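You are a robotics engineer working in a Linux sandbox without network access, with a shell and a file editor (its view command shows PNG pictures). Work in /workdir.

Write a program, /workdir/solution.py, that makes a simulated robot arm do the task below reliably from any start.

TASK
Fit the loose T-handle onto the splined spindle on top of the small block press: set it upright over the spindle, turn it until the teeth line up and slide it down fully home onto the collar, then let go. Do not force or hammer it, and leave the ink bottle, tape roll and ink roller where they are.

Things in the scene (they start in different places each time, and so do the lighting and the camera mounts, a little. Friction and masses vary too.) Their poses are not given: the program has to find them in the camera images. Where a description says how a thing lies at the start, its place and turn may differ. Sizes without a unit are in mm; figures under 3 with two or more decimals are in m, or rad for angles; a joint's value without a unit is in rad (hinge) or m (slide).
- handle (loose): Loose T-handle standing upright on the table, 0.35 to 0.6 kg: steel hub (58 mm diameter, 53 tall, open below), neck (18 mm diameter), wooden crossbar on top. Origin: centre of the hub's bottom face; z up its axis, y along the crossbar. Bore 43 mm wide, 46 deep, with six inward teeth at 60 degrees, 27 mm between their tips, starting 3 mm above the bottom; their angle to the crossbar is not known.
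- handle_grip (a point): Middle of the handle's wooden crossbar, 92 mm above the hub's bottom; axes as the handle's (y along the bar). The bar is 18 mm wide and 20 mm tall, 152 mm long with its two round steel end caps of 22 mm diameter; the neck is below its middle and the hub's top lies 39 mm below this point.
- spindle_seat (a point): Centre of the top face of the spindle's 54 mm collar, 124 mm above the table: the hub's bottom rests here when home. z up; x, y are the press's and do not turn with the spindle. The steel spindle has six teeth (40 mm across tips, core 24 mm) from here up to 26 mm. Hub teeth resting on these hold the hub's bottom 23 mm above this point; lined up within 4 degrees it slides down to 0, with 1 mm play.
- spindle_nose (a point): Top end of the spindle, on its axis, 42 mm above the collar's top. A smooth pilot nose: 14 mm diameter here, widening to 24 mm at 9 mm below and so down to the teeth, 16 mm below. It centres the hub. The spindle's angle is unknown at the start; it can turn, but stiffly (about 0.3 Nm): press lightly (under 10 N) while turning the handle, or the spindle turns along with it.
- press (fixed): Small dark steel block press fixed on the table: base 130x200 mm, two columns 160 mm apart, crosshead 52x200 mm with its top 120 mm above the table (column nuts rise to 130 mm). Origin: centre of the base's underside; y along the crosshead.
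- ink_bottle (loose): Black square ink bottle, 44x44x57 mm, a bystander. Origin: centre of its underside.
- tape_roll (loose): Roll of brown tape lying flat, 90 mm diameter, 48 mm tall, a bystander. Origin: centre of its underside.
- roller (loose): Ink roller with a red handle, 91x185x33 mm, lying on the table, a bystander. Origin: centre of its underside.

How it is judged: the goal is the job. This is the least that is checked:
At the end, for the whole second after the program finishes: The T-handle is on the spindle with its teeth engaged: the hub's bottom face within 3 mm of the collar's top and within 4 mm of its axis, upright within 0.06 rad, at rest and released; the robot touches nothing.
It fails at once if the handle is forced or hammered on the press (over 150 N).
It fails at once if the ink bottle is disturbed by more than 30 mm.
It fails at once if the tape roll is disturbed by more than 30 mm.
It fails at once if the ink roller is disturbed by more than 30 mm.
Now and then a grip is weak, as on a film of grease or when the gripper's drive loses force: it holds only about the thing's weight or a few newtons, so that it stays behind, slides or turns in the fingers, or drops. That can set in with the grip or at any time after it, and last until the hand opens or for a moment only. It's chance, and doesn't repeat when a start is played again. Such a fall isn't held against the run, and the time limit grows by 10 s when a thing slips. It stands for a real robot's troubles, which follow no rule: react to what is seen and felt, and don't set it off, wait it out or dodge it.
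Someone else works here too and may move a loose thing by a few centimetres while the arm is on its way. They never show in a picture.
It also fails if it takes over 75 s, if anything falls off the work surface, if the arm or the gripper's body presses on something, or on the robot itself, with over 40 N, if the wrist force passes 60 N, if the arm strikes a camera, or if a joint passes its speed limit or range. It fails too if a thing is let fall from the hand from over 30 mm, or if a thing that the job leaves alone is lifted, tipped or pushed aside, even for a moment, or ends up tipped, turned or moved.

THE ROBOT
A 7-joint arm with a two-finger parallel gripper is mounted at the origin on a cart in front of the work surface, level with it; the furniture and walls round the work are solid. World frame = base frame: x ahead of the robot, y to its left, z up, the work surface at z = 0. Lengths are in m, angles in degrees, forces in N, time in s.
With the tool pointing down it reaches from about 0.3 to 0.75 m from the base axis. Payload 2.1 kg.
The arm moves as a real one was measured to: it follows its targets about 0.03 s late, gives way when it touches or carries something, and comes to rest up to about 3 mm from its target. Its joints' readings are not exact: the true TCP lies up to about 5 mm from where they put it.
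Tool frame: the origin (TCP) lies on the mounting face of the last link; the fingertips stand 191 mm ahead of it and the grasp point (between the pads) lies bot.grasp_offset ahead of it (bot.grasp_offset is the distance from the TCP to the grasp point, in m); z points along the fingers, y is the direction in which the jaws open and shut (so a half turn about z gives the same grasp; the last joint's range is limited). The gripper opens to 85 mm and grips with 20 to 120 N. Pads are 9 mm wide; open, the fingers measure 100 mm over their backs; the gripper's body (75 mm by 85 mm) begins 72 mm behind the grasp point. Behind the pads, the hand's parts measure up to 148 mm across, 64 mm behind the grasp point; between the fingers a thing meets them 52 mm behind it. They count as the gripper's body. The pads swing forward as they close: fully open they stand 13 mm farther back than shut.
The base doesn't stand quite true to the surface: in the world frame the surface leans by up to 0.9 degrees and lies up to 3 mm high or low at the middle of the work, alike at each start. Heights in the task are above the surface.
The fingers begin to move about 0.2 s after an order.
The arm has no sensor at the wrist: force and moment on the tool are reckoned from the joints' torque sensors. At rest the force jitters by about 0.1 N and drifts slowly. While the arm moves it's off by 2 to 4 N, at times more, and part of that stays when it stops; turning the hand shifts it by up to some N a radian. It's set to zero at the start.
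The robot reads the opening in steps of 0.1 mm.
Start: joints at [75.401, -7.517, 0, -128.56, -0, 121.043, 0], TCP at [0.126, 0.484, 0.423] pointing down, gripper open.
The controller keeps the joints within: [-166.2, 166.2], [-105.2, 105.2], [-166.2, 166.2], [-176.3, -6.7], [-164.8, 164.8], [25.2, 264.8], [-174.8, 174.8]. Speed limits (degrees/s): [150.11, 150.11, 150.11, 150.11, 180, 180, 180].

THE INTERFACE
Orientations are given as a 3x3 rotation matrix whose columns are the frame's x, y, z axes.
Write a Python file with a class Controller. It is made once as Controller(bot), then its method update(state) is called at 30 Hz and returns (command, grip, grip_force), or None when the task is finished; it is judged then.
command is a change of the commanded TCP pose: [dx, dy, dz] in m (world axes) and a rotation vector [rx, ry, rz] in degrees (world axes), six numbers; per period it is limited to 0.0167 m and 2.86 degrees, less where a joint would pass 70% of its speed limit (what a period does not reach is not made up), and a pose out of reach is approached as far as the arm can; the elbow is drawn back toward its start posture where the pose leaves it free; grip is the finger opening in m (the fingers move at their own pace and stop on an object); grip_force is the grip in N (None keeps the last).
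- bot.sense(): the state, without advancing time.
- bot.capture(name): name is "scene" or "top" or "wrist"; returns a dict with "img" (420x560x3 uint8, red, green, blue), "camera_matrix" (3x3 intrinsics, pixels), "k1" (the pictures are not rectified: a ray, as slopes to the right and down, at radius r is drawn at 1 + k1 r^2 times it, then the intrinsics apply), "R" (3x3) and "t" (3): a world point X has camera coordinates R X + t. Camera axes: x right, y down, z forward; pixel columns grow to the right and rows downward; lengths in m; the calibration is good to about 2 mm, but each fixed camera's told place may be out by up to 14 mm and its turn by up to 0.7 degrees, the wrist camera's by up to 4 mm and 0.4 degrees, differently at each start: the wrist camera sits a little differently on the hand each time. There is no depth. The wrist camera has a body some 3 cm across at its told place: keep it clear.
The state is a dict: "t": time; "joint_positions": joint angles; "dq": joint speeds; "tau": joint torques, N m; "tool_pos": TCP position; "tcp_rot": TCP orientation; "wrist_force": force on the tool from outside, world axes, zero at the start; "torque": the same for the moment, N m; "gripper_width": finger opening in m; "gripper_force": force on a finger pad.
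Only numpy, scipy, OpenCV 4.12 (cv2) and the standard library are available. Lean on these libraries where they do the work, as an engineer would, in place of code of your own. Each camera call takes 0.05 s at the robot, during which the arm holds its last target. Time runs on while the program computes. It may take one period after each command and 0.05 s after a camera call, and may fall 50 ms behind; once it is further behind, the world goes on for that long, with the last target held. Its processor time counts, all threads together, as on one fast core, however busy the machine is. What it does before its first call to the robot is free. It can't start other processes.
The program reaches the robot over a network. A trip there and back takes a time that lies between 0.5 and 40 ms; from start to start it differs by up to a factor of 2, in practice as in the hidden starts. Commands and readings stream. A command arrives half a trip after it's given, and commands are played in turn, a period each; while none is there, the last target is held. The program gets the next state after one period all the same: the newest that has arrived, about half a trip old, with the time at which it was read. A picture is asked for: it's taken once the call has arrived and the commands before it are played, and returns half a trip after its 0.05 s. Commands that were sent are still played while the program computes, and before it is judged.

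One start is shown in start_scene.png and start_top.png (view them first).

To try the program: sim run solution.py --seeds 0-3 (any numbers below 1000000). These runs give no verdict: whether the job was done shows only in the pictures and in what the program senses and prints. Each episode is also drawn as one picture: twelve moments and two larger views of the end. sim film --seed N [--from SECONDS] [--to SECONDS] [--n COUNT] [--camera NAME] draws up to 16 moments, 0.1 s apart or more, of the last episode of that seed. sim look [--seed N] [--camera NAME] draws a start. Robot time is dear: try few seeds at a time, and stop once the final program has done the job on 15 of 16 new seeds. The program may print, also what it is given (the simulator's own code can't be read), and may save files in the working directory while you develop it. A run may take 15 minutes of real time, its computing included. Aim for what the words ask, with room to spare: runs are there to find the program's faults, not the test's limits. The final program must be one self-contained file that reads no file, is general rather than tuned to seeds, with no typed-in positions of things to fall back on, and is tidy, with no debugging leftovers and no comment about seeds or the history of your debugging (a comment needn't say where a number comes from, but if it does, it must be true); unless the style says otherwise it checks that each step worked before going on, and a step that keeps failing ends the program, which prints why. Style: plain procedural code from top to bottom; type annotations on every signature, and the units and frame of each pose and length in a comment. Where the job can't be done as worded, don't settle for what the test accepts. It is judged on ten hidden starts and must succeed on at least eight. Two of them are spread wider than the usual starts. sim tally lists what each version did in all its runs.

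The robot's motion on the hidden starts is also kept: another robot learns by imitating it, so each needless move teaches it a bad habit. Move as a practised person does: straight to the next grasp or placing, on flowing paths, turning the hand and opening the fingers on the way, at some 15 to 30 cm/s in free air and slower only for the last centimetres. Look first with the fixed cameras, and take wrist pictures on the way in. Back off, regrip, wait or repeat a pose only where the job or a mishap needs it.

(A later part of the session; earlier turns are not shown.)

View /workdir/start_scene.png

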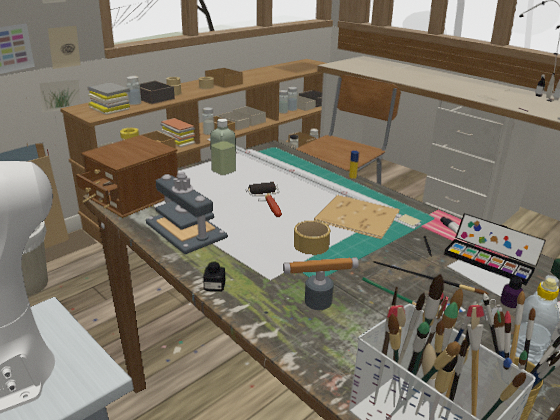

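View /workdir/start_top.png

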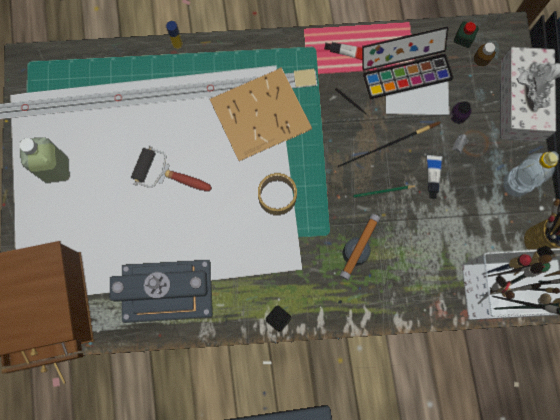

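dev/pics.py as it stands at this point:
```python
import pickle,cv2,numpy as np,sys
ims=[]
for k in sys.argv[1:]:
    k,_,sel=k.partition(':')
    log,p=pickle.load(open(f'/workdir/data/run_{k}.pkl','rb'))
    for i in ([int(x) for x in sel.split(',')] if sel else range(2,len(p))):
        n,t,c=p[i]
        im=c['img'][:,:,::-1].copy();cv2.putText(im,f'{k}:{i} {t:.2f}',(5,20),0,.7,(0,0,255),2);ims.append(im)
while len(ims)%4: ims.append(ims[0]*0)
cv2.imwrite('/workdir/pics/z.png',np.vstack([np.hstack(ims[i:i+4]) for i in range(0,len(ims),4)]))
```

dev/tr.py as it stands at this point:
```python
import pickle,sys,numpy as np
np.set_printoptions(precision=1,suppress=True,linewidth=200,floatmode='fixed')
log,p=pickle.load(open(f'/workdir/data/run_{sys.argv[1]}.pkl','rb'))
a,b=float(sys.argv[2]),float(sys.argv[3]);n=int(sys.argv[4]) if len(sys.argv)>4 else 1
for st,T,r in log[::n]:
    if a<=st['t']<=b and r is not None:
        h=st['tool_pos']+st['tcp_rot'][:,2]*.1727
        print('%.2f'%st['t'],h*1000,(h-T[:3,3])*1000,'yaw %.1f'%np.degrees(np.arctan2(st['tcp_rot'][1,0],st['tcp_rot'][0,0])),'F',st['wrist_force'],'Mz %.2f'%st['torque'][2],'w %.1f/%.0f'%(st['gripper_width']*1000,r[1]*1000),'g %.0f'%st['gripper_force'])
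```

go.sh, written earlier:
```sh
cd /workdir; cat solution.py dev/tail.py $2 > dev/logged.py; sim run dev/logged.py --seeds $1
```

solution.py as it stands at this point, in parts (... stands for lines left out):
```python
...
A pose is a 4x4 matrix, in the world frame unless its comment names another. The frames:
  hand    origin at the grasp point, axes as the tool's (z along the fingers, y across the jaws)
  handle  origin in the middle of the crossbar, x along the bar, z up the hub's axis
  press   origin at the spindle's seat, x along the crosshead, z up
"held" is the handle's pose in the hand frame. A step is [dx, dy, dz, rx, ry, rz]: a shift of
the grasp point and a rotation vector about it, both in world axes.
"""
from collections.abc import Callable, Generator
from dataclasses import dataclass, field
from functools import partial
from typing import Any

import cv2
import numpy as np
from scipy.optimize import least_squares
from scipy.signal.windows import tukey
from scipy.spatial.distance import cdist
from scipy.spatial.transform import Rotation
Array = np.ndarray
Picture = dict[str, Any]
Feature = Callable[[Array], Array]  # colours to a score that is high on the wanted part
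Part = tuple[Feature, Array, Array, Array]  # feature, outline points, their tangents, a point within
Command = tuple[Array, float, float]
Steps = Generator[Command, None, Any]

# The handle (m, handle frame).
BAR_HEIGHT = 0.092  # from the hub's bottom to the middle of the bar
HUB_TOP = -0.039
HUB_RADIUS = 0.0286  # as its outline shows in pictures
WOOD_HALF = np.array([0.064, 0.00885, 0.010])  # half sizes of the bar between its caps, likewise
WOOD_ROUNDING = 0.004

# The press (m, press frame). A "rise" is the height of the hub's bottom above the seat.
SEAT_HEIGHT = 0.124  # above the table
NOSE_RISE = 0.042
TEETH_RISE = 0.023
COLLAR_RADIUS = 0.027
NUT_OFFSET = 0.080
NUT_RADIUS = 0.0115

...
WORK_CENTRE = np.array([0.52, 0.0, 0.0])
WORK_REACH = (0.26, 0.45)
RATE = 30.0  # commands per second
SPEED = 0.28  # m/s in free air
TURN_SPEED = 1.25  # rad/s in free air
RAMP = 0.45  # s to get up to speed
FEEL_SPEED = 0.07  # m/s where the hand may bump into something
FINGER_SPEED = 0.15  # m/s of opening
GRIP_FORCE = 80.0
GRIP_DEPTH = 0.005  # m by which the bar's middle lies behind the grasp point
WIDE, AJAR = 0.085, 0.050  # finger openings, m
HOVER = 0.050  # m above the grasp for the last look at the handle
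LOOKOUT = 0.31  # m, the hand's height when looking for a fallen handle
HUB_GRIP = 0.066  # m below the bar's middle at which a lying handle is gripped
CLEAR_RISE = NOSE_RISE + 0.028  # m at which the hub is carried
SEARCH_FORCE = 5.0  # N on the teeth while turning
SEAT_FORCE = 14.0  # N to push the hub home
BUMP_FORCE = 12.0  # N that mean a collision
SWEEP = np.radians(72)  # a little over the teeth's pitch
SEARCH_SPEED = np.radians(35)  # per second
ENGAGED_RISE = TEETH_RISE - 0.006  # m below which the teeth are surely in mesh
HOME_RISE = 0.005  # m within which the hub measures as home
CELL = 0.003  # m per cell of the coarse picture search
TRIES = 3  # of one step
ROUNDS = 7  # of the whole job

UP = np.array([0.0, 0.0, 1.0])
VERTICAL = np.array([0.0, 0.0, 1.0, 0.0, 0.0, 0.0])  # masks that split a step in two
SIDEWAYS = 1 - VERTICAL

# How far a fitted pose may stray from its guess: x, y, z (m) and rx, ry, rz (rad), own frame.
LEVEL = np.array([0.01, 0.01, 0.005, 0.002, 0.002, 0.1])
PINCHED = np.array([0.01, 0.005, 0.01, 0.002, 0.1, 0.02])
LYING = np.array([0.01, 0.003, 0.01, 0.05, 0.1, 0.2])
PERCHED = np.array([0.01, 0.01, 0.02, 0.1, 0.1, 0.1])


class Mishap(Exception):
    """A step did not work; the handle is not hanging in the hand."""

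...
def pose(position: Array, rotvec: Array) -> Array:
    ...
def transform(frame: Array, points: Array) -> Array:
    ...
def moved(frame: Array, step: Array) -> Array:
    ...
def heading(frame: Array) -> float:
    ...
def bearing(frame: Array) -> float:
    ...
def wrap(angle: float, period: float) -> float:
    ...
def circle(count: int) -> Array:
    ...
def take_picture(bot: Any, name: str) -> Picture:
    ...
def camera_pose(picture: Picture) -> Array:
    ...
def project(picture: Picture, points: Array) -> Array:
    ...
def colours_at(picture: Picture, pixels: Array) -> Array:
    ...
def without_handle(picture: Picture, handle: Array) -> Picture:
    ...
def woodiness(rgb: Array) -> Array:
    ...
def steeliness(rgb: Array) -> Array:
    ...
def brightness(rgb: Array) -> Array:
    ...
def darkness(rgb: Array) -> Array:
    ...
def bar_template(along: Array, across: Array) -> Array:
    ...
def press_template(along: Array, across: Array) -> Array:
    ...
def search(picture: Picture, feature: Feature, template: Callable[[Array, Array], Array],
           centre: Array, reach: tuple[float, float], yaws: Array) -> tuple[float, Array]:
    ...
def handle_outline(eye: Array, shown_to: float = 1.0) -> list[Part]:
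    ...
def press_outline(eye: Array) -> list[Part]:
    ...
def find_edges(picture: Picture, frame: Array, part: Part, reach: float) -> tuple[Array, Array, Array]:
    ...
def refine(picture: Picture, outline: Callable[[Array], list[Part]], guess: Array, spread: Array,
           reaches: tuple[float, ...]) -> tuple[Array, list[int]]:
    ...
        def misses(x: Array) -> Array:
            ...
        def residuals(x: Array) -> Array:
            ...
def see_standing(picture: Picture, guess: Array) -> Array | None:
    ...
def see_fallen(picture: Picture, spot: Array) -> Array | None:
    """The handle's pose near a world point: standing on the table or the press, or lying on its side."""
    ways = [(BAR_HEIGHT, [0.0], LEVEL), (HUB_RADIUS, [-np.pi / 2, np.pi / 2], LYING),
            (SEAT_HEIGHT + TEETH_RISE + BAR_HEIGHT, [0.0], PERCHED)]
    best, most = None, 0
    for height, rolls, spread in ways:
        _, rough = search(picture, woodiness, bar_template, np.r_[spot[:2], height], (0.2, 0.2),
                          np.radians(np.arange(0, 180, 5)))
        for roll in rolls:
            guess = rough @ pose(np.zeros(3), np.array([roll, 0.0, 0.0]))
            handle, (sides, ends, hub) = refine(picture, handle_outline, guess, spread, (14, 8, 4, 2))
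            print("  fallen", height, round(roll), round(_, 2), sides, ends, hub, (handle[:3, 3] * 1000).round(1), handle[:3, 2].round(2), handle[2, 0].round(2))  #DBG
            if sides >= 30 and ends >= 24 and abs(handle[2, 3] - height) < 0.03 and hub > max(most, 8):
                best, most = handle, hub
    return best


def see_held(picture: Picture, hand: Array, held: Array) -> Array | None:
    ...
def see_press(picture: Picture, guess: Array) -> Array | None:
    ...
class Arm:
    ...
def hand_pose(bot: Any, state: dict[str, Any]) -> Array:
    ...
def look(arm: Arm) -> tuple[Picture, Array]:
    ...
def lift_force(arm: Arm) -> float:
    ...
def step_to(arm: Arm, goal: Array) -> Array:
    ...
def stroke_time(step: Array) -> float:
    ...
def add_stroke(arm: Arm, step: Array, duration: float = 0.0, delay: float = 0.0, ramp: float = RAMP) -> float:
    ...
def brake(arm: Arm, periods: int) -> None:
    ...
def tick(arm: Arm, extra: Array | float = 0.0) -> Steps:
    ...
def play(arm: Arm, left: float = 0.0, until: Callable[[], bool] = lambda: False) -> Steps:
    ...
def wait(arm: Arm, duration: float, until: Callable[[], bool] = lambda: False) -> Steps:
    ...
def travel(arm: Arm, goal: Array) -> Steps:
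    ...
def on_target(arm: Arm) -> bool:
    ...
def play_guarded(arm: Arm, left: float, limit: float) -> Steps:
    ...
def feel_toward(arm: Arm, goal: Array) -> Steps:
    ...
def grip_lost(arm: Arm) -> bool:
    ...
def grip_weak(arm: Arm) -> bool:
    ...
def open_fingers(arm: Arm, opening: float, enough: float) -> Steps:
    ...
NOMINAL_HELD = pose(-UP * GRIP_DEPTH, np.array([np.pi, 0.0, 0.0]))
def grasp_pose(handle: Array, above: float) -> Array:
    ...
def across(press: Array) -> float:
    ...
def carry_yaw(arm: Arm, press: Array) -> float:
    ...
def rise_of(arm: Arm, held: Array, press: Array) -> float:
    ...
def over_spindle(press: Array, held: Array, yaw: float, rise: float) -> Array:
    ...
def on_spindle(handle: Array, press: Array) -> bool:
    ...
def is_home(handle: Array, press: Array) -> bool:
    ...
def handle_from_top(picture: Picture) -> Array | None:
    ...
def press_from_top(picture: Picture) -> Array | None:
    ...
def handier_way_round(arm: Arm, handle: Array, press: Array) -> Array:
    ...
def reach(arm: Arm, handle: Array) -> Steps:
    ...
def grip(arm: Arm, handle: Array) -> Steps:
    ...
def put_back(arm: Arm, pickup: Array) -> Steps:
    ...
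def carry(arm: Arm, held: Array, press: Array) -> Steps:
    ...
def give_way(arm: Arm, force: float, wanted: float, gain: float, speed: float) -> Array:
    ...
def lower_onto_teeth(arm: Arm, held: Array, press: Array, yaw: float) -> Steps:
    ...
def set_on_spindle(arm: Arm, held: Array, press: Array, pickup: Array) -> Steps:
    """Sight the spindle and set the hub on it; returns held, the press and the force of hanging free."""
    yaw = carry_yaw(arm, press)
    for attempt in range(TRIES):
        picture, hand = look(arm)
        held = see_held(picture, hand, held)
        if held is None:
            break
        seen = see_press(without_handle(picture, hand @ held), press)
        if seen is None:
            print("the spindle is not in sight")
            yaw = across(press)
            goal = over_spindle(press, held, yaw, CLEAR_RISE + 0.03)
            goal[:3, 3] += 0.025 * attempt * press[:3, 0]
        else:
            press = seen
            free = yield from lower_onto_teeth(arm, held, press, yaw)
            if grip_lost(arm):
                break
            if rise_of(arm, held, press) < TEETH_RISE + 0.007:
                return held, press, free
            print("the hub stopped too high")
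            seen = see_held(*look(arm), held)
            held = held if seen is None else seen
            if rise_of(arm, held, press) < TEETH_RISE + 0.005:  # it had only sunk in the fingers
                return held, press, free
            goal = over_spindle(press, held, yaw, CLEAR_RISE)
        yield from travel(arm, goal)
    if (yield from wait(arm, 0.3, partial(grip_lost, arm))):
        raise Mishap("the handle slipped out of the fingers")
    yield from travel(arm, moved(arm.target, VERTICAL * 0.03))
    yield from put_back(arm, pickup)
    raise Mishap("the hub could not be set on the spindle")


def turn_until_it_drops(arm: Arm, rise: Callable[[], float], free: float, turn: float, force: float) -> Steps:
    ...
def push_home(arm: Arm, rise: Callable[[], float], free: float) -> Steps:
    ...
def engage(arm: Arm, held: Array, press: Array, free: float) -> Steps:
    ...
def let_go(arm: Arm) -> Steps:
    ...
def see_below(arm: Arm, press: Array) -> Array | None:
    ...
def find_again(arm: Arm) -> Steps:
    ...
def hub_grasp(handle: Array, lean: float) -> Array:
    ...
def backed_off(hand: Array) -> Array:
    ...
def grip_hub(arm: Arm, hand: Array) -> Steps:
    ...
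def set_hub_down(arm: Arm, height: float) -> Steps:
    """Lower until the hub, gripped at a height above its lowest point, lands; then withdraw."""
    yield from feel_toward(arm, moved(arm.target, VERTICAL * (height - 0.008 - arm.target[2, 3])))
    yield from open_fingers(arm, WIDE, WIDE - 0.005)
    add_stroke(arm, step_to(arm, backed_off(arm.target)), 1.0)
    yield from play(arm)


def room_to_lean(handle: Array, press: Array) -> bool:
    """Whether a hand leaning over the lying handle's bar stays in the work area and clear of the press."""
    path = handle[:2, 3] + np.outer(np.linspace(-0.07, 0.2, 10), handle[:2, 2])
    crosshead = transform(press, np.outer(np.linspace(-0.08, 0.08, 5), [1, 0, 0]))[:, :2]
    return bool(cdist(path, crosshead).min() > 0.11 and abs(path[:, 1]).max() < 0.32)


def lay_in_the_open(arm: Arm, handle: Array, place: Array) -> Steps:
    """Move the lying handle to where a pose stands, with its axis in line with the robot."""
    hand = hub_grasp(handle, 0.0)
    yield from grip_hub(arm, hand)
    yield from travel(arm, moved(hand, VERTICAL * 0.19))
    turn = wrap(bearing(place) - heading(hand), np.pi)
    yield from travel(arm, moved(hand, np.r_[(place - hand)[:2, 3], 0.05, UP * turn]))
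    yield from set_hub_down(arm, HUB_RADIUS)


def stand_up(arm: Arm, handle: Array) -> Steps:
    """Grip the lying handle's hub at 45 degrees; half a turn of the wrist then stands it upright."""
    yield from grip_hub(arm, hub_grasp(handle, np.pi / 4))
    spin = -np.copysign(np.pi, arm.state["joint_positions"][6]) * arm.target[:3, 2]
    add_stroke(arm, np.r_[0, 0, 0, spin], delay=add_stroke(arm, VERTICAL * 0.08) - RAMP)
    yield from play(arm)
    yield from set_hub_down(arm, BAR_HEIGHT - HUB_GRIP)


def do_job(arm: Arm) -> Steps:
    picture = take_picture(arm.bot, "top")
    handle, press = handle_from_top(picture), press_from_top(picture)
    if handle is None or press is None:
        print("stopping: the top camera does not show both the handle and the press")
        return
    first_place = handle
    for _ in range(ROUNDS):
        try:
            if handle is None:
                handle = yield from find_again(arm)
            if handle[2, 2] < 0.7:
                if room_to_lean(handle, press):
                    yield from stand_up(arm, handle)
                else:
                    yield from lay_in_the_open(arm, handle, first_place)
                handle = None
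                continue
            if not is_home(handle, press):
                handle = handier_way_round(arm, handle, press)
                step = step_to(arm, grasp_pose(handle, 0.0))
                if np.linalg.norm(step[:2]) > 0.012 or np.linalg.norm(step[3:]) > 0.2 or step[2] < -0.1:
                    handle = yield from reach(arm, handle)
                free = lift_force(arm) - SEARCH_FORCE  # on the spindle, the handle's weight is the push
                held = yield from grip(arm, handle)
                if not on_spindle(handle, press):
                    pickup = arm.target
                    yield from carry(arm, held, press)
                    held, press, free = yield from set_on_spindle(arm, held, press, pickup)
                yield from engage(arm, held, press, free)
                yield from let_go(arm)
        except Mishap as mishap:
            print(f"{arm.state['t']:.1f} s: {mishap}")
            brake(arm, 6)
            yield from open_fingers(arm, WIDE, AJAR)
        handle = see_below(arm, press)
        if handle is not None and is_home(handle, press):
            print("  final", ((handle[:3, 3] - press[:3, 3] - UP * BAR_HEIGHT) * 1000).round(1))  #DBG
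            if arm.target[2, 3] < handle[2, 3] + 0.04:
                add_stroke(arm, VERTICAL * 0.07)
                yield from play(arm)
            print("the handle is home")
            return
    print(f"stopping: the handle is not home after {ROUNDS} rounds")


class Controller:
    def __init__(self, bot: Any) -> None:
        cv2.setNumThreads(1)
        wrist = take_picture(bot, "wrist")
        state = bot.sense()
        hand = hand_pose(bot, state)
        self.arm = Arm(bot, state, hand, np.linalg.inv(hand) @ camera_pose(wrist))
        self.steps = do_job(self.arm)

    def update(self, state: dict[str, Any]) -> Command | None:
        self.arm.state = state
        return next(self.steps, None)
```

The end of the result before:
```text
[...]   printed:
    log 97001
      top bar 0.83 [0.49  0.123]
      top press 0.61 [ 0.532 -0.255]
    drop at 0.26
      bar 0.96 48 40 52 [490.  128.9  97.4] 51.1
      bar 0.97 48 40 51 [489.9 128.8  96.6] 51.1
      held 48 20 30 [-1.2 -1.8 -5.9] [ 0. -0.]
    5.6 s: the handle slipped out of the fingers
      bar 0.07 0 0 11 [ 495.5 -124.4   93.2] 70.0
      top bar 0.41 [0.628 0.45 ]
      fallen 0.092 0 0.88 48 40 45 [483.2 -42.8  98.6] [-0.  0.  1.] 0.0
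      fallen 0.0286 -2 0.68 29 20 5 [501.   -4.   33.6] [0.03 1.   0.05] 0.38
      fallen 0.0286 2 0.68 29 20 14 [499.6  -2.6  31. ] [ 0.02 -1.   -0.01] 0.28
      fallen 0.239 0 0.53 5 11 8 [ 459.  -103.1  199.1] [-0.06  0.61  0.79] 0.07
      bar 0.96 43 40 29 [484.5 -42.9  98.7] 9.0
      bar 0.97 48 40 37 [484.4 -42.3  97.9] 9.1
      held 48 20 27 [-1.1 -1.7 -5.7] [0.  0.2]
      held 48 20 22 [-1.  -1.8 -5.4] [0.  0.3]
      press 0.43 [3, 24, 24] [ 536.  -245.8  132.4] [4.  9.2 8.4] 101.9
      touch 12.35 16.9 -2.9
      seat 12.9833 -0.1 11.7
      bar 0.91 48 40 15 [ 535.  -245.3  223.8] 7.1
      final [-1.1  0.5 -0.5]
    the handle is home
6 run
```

```bash
cd /workdir; python3 dev/pics.py 83322:7,8,10,11 92429:7,9,10 41139:7,9,11 95463:7,9,11 50778:7,8,9; python3 dev/tr.py 83322 8.8 10.6 2; cat > dev/q.py <<'E'
import pickle,sys,numpy as np
np.set_printoptions(precision=0,suppress=True,linewidth=200)
log,p=pickle.load(open(f'/workdir/data/run_{sys.argv[1]}.pkl','rb'))
for st,T,r in log[::8]:
    if float(sys.argv[2])<=st['t']<=float(sys.argv[3]):
        h=st['tool_pos']+st['tcp_rot'][:,2]*.1727
        print('%.2f'%st['t'],h*1000,(h-T[:3,3])*1000,st['tcp_rot'][:,2]*100,st['joint_positions'],st['wrist_force'])
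E
python3 dev/q.py 50778 8 12
```

View /workdir/pics/z.png

```text
8.85 [507.8 -38.8 177.3] [-1.0  0.1 19.1] yaw 50.4 F [-1.3  0.4  1.9] Mz 0.10 w 85.0/85 g 0
8.92 [507.6 -39.0 160.5] [-1.3 -0.2 16.2] yaw 50.4 F [-2.3  0.0  0.5] Mz 0.10 w 85.0/85 g 0
8.98 [507.6 -39.0 144.9] [-1.3 -0.2 10.6] yaw 50.4 F [-1.3  0.7 -1.0] Mz 0.10 w 85.0/85 g 0
9.05 [508.0 -38.9 132.6] [-0.9 -0.0  4.3] yaw 50.4 F [-0.3  0.2 -0.8] Mz 0.02 w 85.0/85 g 0
9.12 [508.6 -38.8 125.3] [-0.2  0.1 -0.4] yaw 50.4 F [-1.2 -1.3 -0.7] Mz -0.03 w 85.0/85 g 0
9.18 [509.2 -38.8 123.0] [ 0.3  0.0 -2.0] yaw 50.4 F [-0.7 -1.1  0.3] Mz -0.04 w 85.0/85 g 0
9.25 [509.5 -38.9 123.8] [ 0.7 -0.1 -0.6] yaw 50.4 F [-1.0 -0.6  0.9] Mz 0.02 w 85.0/85 g 0
9.32 [509.9 -39.0 124.8] [ 1.0 -0.1  3.0] yaw 50.4 F [-1.5  0.3  1.2] Mz 0.08 w 85.0/85 g 0
9.38 [509.4 -38.9 124.1] [ 0.6 -0.1  6.8] yaw 50.4 F [-1.4 -0.0  1.2] Mz 0.06 w 85.0/85 g 0
9.45 [508.2 -38.8 121.2] [-0.6  0.1  8.3] yaw 50.4 F [-0.8 -0.6  1.7] Mz -0.02 w 85.0/85 g 0
9.52 [508.0 -38.7 115.9] [-0.9  0.1  7.6] yaw 50.4 F [-0.8  0.2  1.9] Mz 0.05 w 85.0/85 g 0
9.58 [508.3 -38.8 109.7] [-0.6  0.1  5.9] yaw 50.4 F [-1.4  1.0  1.2] Mz 0.13 w 85.0/85 g 0
9.65 [508.5 -38.8 104.2] [-0.4  0.0  4.9] yaw 50.4 F [-0.7  0.3  1.5] Mz 0.05 w 85.0/85 g 0
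9.72 [508.6 -38.8  99.9] [-0.2 -0.0  5.1] yaw 50.4 F [-0.9  1.0  1.6] Mz 0.12 w 85.0/85 g 0
9.78 [508.7 -38.8  96.2] [-0.2 -0.0  5.9] yaw 50.4 F [-2.2 -0.0  1.8] Mz 0.11 w 85.0/85 g 0
9.85 [508.5 -38.8  92.2] [-0.3  0.0  6.5] yaw 50.4 F [-2.2 -0.2  1.5] Mz 0.08 w 85.0/85 g 0
9.92 [508.4 -38.8  87.7] [-0.5  0.0  6.5] yaw 50.4 F [-2.4  0.2  0.7] Mz 0.13 w 85.0/85 g 0
9.98 [508.4 -38.8  82.8] [-0.5  0.0  6.1] yaw 50.4 F [-2.0 -0.5 -0.2] Mz 0.05 w 85.0/85 g 0
10.05 [508.5 -38.8  78.0] [-0.4  0.0  5.8] yaw 50.4 F [-0.7 -0.2  1.0] Mz 0.01 w 85.0/85 g 0
10.12 [508.5 -38.8  73.4] [-0.3  0.0  5.8] yaw 50.4 F [-1.1 -0.0  1.0] Mz 0.05 w 85.0/85 g 0
10.18 [508.6 -38.8  69.1] [-0.3  0.0  5.9] yaw 50.4 F [ 0.4 -0.1  1.3] Mz -0.03 w 85.0/85 g 0
10.25 [508.5 -38.8  64.7] [-0.3  0.0  6.1] yaw 50.4 F [-0.8 -0.4  1.5] Mz 0.00 w 85.0/85 g 1
10.32 [509.3 -38.9  64.1] [ 0.5 -0.1  0.4] yaw 50.5 F [-4.1 -0.5 12.5] Mz 0.16 w 85.0/85 g 6
10.53 [509.5 -38.9  64.8] [ 0.6 -0.0  0.5] yaw 50.5 F [-0.9 -0.3  2.5] Mz 0.03 w 85.0/85 g 1
10.59 [509.5 -38.8  64.8] [ 0.6  0.0 -2.3] yaw 50.5 F [-0.7 -0.6  2.1] Mz 0.03 w 85.0/85 g 1
8.26 [603. -83. 304.] [-13.  13.  -1.] [   1.   -1. -100.] [  -3.    9.   -5. -101.    1.  110.  -17.] [ 3. -0. -0.]
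8.53 [ 629. -112.  304.] [ 1. -1. -1.] [   0.   -0. -100.] [ -5.  14.  -6. -93.   1. 107. -20.] [ 4. -1.  0.]
8.92 [ 626. -110.  304.] [-4.  0. -1.] [  -2.   -0. -100.] [ -5.  15.  -5. -91.   1. 105. -20.] [ 2. -2. -0.]
9.18 [ 630. -109.  301.] [-6.  1. -4.] [-24.  -6. -97.] [ -4.  29.  -5. -70.  -3.  86. -20.] [ 5. -1.  1.]
9.45 [ 638. -109.  301.] [-4. -1. -1.] [-37. -10. -92.] [ -4.  46.  -5. -42.  -5.  67. -22.] [ 5. -1. -1.]
9.72 [ 626. -109.  267.] [-18.  -1.  13.] [-48. -13. -87.] [ -2.  58.  -9. -26.  -5.  57. -24.] [ 5.  1. -3.]
9.98 [ 626. -114.  219.] [-18.  -6.  39.] [-48. -12. -87.] [ -4.  50.  -3. -48.  -9.  70. -21.] [ 4. -2.  2.]
10.25 [ 626. -111.  136.] [-18.  -3.  19.] [-48. -13. -86.] [ -4.  51.  -3. -58.  -9.  81. -19.] [ 4. -1. -3.]
10.52 [ 626. -111.  107.] [-18.  -4.   5.] [-48. -13. -87.] [ -4.  52.  -3. -60.  -8.  84. -19.] [ 5.  1. -2.]
10.78 [ 627. -111.  109.] [-17.  -4.   7.] [-48. -13. -87.] [ -4.  52.  -3. -60.  -8.  84. -19.] [ 5.  0. -1.]
11.05 [ 625. -110.  110.] [-8. -0.  3.] [-51. -13. -85.] [ -3.  55.  -4. -56.  -8.  81. -19.] [ 4. -1. -1.]
11.32 [ 625. -113.  102.] [-18.  -5.  -0.] [-58. -16. -80.] [ -2.  72.  -8. -28.  -7.  65. -22.] [ 8. -2. -2.]
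11.58 [ 619. -107.  105.] [-25.   1.   3.] [-60. -18. -78.] [ -0.  72. -12. -27.  -4.  63. -24.] [ 6.  1. -2.]
12.00 [ 618. -109.  104.] [ 0.  1. -4.] [-60. -18. -78.] [  0.  72. -13. -27.  -3.  63. -24.] [ 4. -0. -2.]
```

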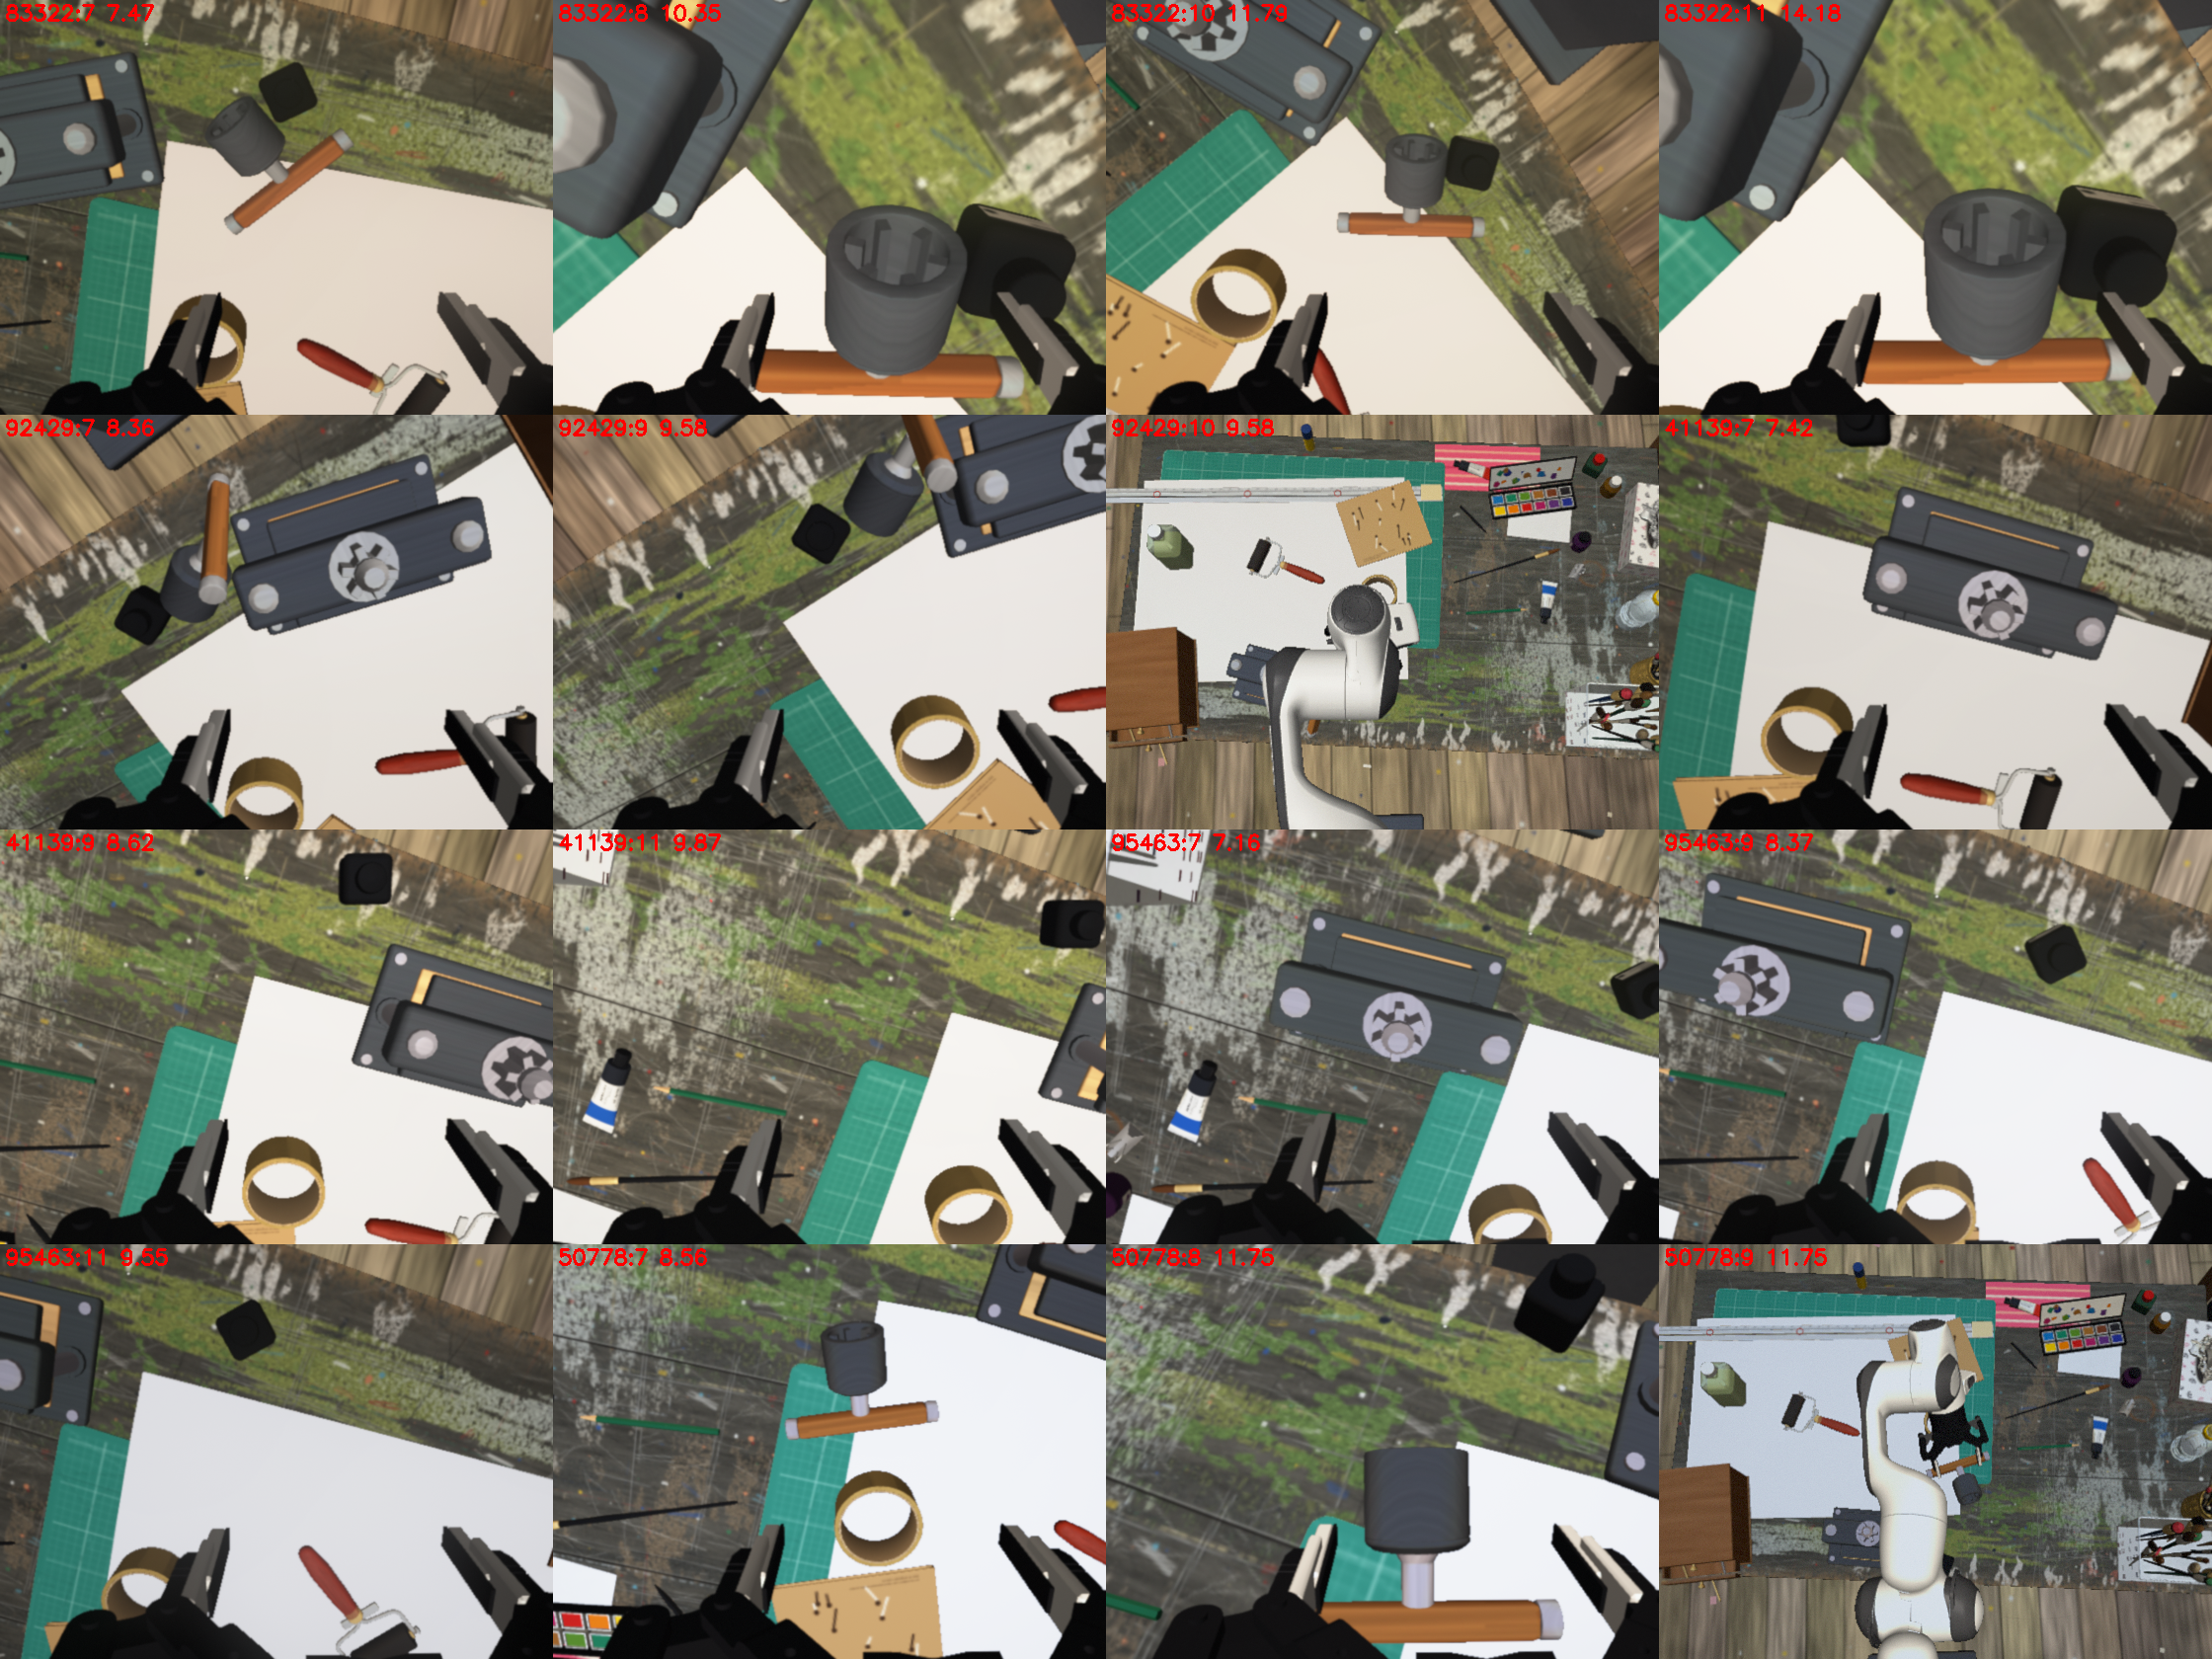

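```bash
cd /workdir; python3 - <<'E'
s=open('solution.py').read()
def rep(a,b):
    global s
    assert a in s,a
    s=s.replace(a,b)
rep("(HUB_RADIUS, [-np.pi / 2, np.pi / 2], LYING)","(CAP_RADIUS, [-TOPPLED_TILT, TOPPLED_TILT], LYING)")
rep("WOOD_ROUNDING = 0.004\n","WOOD_ROUNDING = 0.004\nCAP_RADIUS = 0.011\nTOPPLED_TILT = np.radians(113)  # of its axis from upright, when it rests on the caps and the hub's rim\n")
rep("LYING = np.array([0.01, 0.003, 0.01, 0.05, 0.1, 0.2])","LYING = np.array([0.01, 0.005, 0.01, 0.1, 0.1, 0.05])")
rep("if sides >= 30 and ends >= 24 and abs(handle[2, 3] - height) < 0.03 and hub > max(most, 8):","if sides >= 34 and ends >= 30 and abs(handle[2, 3] - height) < 0.03 and hub > max(most, 12):")
a=s.index('def room_to_lean');b=s.index('class Controller')
s=s[:a]+'''def room_to_lean(handle: Array, press: Array) -> bool:
    """Whether a hand leaning over the lying handle's bar is within reach and clear of the press."""
    hub = transform(handle, -UP * HUB_GRIP)[:2]
    path = hub + np.outer(np.linspace(0.0, 0.26, 10), handle[:2, 2])  # out to below the wrist
    crosshead = transform(press, np.outer(np.linspace(-NUT_OFFSET, NUT_OFFSET, 5), [1, 0, 0]))[:, :2]
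    return bool(cdist(path, crosshead).min() > 0.11 and abs(path[:, 1]).max() < 0.32
                and 0.33 < np.linalg.norm(path[-1]) < 0.70)


def lay_in_the_open(arm: Arm, handle: Array, press: Array, place: Array) -> Steps:
    """Turn the lying handle, and if need be move it toward a free world point, to make room for leaning."""
    hand = hub_grasp(handle, 0.0)
    wrist = wrap(heading(hand) - bearing(hand), 2 * np.pi)
    turns = [turn for turn in sorted(np.radians(np.arange(-180, 181, 15)), key=abs) if abs(wrist + turn) < 2.4]
    for shift in (np.zeros(2), place[:2] - hand[:2, 3]):
        for turn in turns:
            goal = moved(hand, np.r_[shift, 0.0, UP * turn])
            if room_to_lean(goal @ np.linalg.inv(hand) @ handle, press):
                yield from grip_hub(arm, hand)
                yield from travel(arm, moved(hand, VERTICAL * 0.19))
                yield from travel(arm, moved(goal, VERTICAL * 0.07))
                yield from set_hub_down(arm, hand[2, 3])
                return
    raise Mishap("there is no room to stand the handle up")


def stand_up(arm: Arm, handle: Array) -> Steps:
    """Grip the lying handle's hub leaning by half its tilt; half a turn of the wrist then rights it."""
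    yield from grip_hub(arm, hub_grasp(handle, np.arccos(handle[2, 2]) / 2))
    spin = -np.copysign(np.pi, arm.state["joint_positions"][6]) * arm.target[:3, 2]
    add_stroke(arm, np.r_[0, 0, 0, spin], delay=add_stroke(arm, VERTICAL * 0.09) - RAMP)
    yield from play(arm)
    yield from set_hub_down(arm, BAR_HEIGHT - HUB_GRIP)


def recover(arm: Arm, press: Array, place: Array) -> Steps:
    """Find the handle and, if it toppled, stand it up; returns its upright pose."""
    for _ in range(TRIES + 1):
        handle = yield from find_again(arm)
        if handle[2, 2] > 0.7:
            return handle
        if room_to_lean(handle, press):
            yield from stand_up(arm, handle)
        else:
            yield from lay_in_the_open(arm, handle, press, place)
    raise Mishap("the handle does not stay upright")


def fit(arm: Arm, handle: Array, press: Array) -> Steps:
    """Take the upright handle to its seat and let go; returns the press's pose as last seen."""
    handle = handier_way_round(arm, handle, press)
    step = step_to(arm, grasp_pose(handle, 0.0))
    if np.linalg.norm(step[:2]) > 0.012 or np.linalg.norm(step[3:]) > 0.2 or step[2] < -0.1:
        handle = yield from reach(arm, handle)
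    free = lift_force(arm) - SEARCH_FORCE  # if it is on the spindle already, its weight is the push
    held = yield from grip(arm, handle)
    if not on_spindle(handle, press):
        pickup = arm.target
        yield from carry(arm, held, press)
        held, free = yield from set_on_spindle(arm, held, press, pickup)
    yield from engage(arm, held, press, free)
    yield from let_go(arm)


def do_job(arm: Arm) -> Steps:
    picture = take_picture(arm.bot, "top")
    handle, press = handle_from_top(picture), press_from_top(picture)
    if handle is None or press is None:
        print("stopping: the top camera does not show both the handle and the press")
        return
    first_place = handle[:3, 3]
    failures: Counter[str] = Counter()
    while max(failures.values(), default=0) < TRIES:
        try:
            if handle is None:
                handle = yield from recover(arm, press, first_place)
            if not is_home(handle, press):
                yield from fit(arm, handle, press)
            reason = "the handle is not home after letting go"
        except Mishap as mishap:
            reason = str(mishap)
            brake(arm, 6)
            yield from open_fingers(arm, WIDE, AJAR)
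        handle = see_below(arm, press)
        if handle is not None and is_home(handle, press):
            print("  final", ((handle[:3, 3] - press[:3, 3] - UP * BAR_HEIGHT) * 1000).round(1))  #DBG
            if arm.target[2, 3] < handle[2, 3] + 0.04:
                add_stroke(arm, VERTICAL * 0.07)
                yield from play(arm)
            print("the handle is home")
            return
        print(f"{arm.state['t']:.1f} s: {reason}")
        failures[reason] += 1
    print(f"stopping after {TRIES} times: {reason}")


'''+s[b:]
rep('''"""Take the upright handle to its seat and let go; returns the press's pose as last seen."""''','''"""Take the upright handle to its seat and let go."""''')
rep('''returns held, the press and the force of hanging free."""
    yaw''','''returns held and the force of hanging free.

    The press's pose is corrected in place.
    """
    yaw''')
rep("            press = seen\n","            press[:] = seen\n")
rep("return held, press, free","return held, free")
rep("ROUNDS = 7  # of the whole job\n","")
rep("from collections.abc","from collections import Counter\nfrom collections.abc")
open('solution.py','w').write(s)
E
(cat dev/drop.py; echo "_D=[.22]") > dev/h.py; sh dev/go.sh 5 dev/h.py | grep -v -e drawn -e '0.239';  (cat dev/drop.py; echo "_D=[.27]") > dev/h.py; sh dev/go.sh 1 dev/h.py | grep -v -e drawn -e 0.239
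```

```text
seed 5: ran (34.85 s, 0.17 s of it while the program computed)
  peaks (forces smoothed over 0.04 s; joint_speed as a share of its limit): {'wrist_N': 8.6, 'joint_speed': 0.38}
  printed:
    log 58368
      top bar 0.93 [ 0.553 -0.201]
      top press 0.64 [0.481 0.084]
    drop at 0.22
      bar 0.98 48 40 27 [ 551.4 -195.5   94.5] 15.3
      bar 0.98 47 40 26 [ 551.6 -195.7   94.4] 15.3
      held 47 20 23 [-0.6 -1.7 -5.2] [0.3 0.2]
      bar 0.76 42 20 21 [ 551.3 -193.5   95.1] 15.3
    5.9 s: the grip went weak on lifting
      held 47 20 22 [-0.7 -1.7 -4.9] [0.3 0.2]
      bar 0.11 6 0 6 [424.5  -1.1 213.9] -28.8
      bar 0.17 7 2 0 [433.3  -2.2 240.1] -27.4
    9.3 s: the handle slipped out of the fingers
      top bar 0.86 [ 0.535 -0.102]
      fallen 0.092 0 0.79 39 20 0 [ 524.3 -101.9   83.7] [-0. -0.  1.] 0.0
      fallen 0.011 -2 0.93 44 40 0 [ 547.4 -101.3   16.6] [-0.41 -0.81 -0.43] -0.02
      fallen 0.011 2 0.93 43 40 71 [ 547.3 -101.6   16.2] [ 0.44  0.82 -0.37] -0.03
      top bar 0.93 [ 0.52  -0.159]
      fallen 0.092 0 0.97 47 40 32 [ 522.5 -153.5   94.6] [-0.  0.  1.] -0.0
      fallen 0.011 -2 0.87 47 20 13 [ 538.9 -180.1   12.8] [-0.48 -0.56 -0.68] 0.19
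      fallen 0.011 2 0.87 47 20 0 [ 535.5 -176.9   18.2] [ 0.38  0.72 -0.58] 0.01
      bar 0.98 48 40 24 [ 519.1 -152.3   95. ] -28.0
      bar 0.99 48 40 25 [ 519.  -152.4   94.6] -28.1
      held 46 20 20 [-0.6 -1.6 -5. ] [0.3 0.4]
      bar 0.77 42 20 18 [ 519.8 -149.9   94.9] -28.1
    27.8 s: the grip went weak on lifting
      held 47 20 20 [ 0.5 -1.5 -5.3] [0.4 0.6]
      held 46 20 30 [ 0.7 -1.7 -4.5] [0.4 0.6]
      press 0.47 [2, 24, 24] [478.2  90.6 125. ] [-2.8  6.6  1. ] 83.6
      touch 31.8917 16.9 -3.4
      seat 32.4583 -0.9 11.1
      bar 0.98 48 40 34 [477.4  91.7 216.8] -19.7
      final [-0.7  1.  -0.1]
    the handle is home
1 run
seed 1: ran (21.66 s, 0.71 s of it while the program computed)
  peaks (forces smoothed over 0.04 s; joint_speed as a share of its limit): {'wrist_N': 14.2, 'joint_speed': 0.24}
  printed:
    log 56162
      top bar 0.91 [0.445 0.243]
      top press 0.48 [ 0.532 -0.21 ]
    drop at 0.27
      bar 0.85 48 40 52 [454.  226.6  95. ] 9.8
      bar 0.84 46 40 44 [453.6 226.4  94.6] 9.8
      held 48 20 23 [-1.1  2.1 -5.4] [0.1 0.3]
      bar 0.29 10 10 0 [ 545.1 -120.3   91.9] -4.5
    5.9 s: the handle slipped out of the fingers
      top bar 0.56 [0.715 0.102]
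      fallen 0.092 0 0.33 7 10 0 [ 634.3 -112.1   89.5] [0. 0. 1.] -0.0
      fallen 0.011 -2 0.36 14 12 16 [ 582.2 -113.6   20.6] [ 0.03  0.83 -0.55] 0.03
      fallen 0.011 2 0.36 13 12 4 [ 587.2 -111.4   11.5] [-0.03 -0.86 -0.52] -0.01
      top bar 0.56 [0.715 0.102]
      fallen 0.092 0 0.42 14 20 7 [ 566.9 -140.4   87.1] [-0. -0.  1.] 0.0
      fallen 0.011 -2 0.48 21 0 8 [ 618.8 -141.4    9.1] [-0.62  0.75 -0.21] -0.04
      fallen 0.011 2 0.48 21 0 3 [ 614.8 -145.1   10.7] [ 0.63 -0.71 -0.31] 0.02
      top bar 0.57 [0.715 0.102]
      fallen 0.092 0 0.35 24 20 8 [497.7 331.3  97.9] [-0. -0.  1.] 0.0
      fallen 0.011 -2 0.16 6 12 12 [720.7 -18.5  14.5] [-0.82  0.04 -0.57] 0.1
      fallen 0.011 2 0.16 5 0 3 [709.5 -42.3  12.5] [ 0.88  0.28 -0.39] 0.03
      top bar 0.56 [0.715 0.102]
      fallen 0.092 0 0.4 18 20 0 [653.8 456.6  91.1] [-0.  0.  1.] -0.0
      fallen 0.011 -2 0.47 22 20 0 [706.1 483.    9.3] [-0.92 -0.08 -0.38] -0.0
      fallen 0.011 2 0.47 23 28 0 [710.6 473.9   2.8] [ 0.9  -0.21 -0.39] -0.28
      bar 0.32 24 20 3 [499.1 360.2  97.6] 4.7
    10.0 s: the handle is nowhere to be seen
      bar 0.34 23 20 2 [493.9 367.8 104.5] 4.7
      bar 0.45 24 0 1 [508.7 371.7 104. ] 4.8
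      bar 0.44 22 0 0 [531.4 374.5  92. ] 4.9
    11.2 s: the handle is not where it was seen
      top bar 0.56 [0.715 0.102]
      fallen 0.092 0 0.48 19 20 0 [606.5 386.   91.1] [ 0. -0.  1.] -0.0
      fallen 0.011 -2 0.47 18 20 0 [665.6 398.9   9.1] [-0.18  0.92 -0.35] -0.01
      fallen 0.011 2 0.47 18 20 5 [666.2 399.4  11.9] [ 0.1  -0.83 -0.55] -0.08
      top bar 0.56 [0.715 0.102]
      fallen 0.092 0 0.35 11 0 8 [602.5 403.4  90.7] [0. 0. 1.] -0.0
      fallen 0.011 -2 0.34 23 20 5 [496.5 378.1   7.3] [ 0.01  0.87 -0.49] 0.1
      fallen 0.011 2 0.34 22 20 0 [495.1 375.   11.8] [ 0.08 -0.92 -0.4 ] -0.0
      top bar 0.56 [0.715 0.102]
      fallen 0.092 0 0.48 16 0 4 [ 592.6 -108.    90.2] [ 0. -0.  1.] -0.0
      fallen 0.011 -2 0.51 18 20 7 [ 644.9 -119.8   11.7] [-0.88  0.46 -0.08] 0.05
      fallen 0.011 2 0.51 21 17 5 [ 645.5 -121.4   10.9] [ 0.85 -0.34 -0.4 ] 0.13
      top bar 0.56 [0.715 0.102]
      fallen 0.092 0 0.33 16 16 0 [689.6  54.3  87.4] [-0.  0.  1.] 0.0
      fallen 0.011 -2 0.34 3 0 22 [ 632.6 -124.6   15.4] [-0.09  0.95 -0.31] 0.06
      fallen 0.011 2 0.34 14 0 1 [ 637.9 -117.8   12.1] [ 0.35 -0.85 -0.39] 0.02
      bar 0.28 8 0 11 [ 563.4 -141.6   87.7] 36.6
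    16.1 s: the handle is nowhere to be seen
      top bar 0.56 [0.715 0.102]
      fallen 0.092 0 0.33 17 16 0 [689.6  54.4  87.5] [-0.  0.  1.] 0.0
      fallen 0.011 -2 0.34 4 0 23 [ 633.6 -125.    14. ] [-0.09  0.94 -0.32] 0.06
      fallen 0.011 2 0.34 13 0 1 [ 638.7 -117.9   11.7] [ 0.36 -0.85 -0.39] 0.03
      top bar 0.56 [0.715 0.102]
      fallen 0.092 0 0.48 16 0 4 [ 592.5 -107.8   90.5] [ 0. -0.  1.] -0.0
      fallen 0.011 -2 0.51 18 20 6 [ 645.1 -120.5   11.5] [-0.88  0.46 -0.1 ] 0.04
      fallen 0.011 2 0.51 21 18 2 [ 646.8 -122.9    8.4] [ 0.85 -0.36 -0.38] 0.1
      top bar 0.57 [0.715 0.102]
      fallen 0.092 0 0.33 8 0 10 [599.  401.9  91.4] [0. 0. 1.] -0.0
      fallen 0.011 -2 0.35 22 20 6 [496.6 378.    7. ] [ 0.01  0.86 -0.5 ] 0.1
      fallen 0.011 2 0.35 21 20 0 [495.1 374.8  11.7] [ 0.08 -0.91 -0.4 ] 0.0
      top bar 0.56 [0.715 0.102]
      fallen 0.092 0 0.48 18 20 0 [607.1 386.1  90.6] [ 0. -0.  1.] -0.0
      fallen 0.011 -2 0.48 17 20 0 [666.1 398.8   9.2] [-0.17  0.91 -0.37] -0.01
      fallen 0.011 2 0.48 17 20 5 [666.8 399.3  12.4] [ 0.09 -0.84 -0.53] -0.09
      bar 0.38 24 20 1 [493.3 372.6  92.6] 4.7
    20.1 s: the handle is nowhere to be seen
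    stopping after 3 times: the handle is nowhere to be seen
1 run
```

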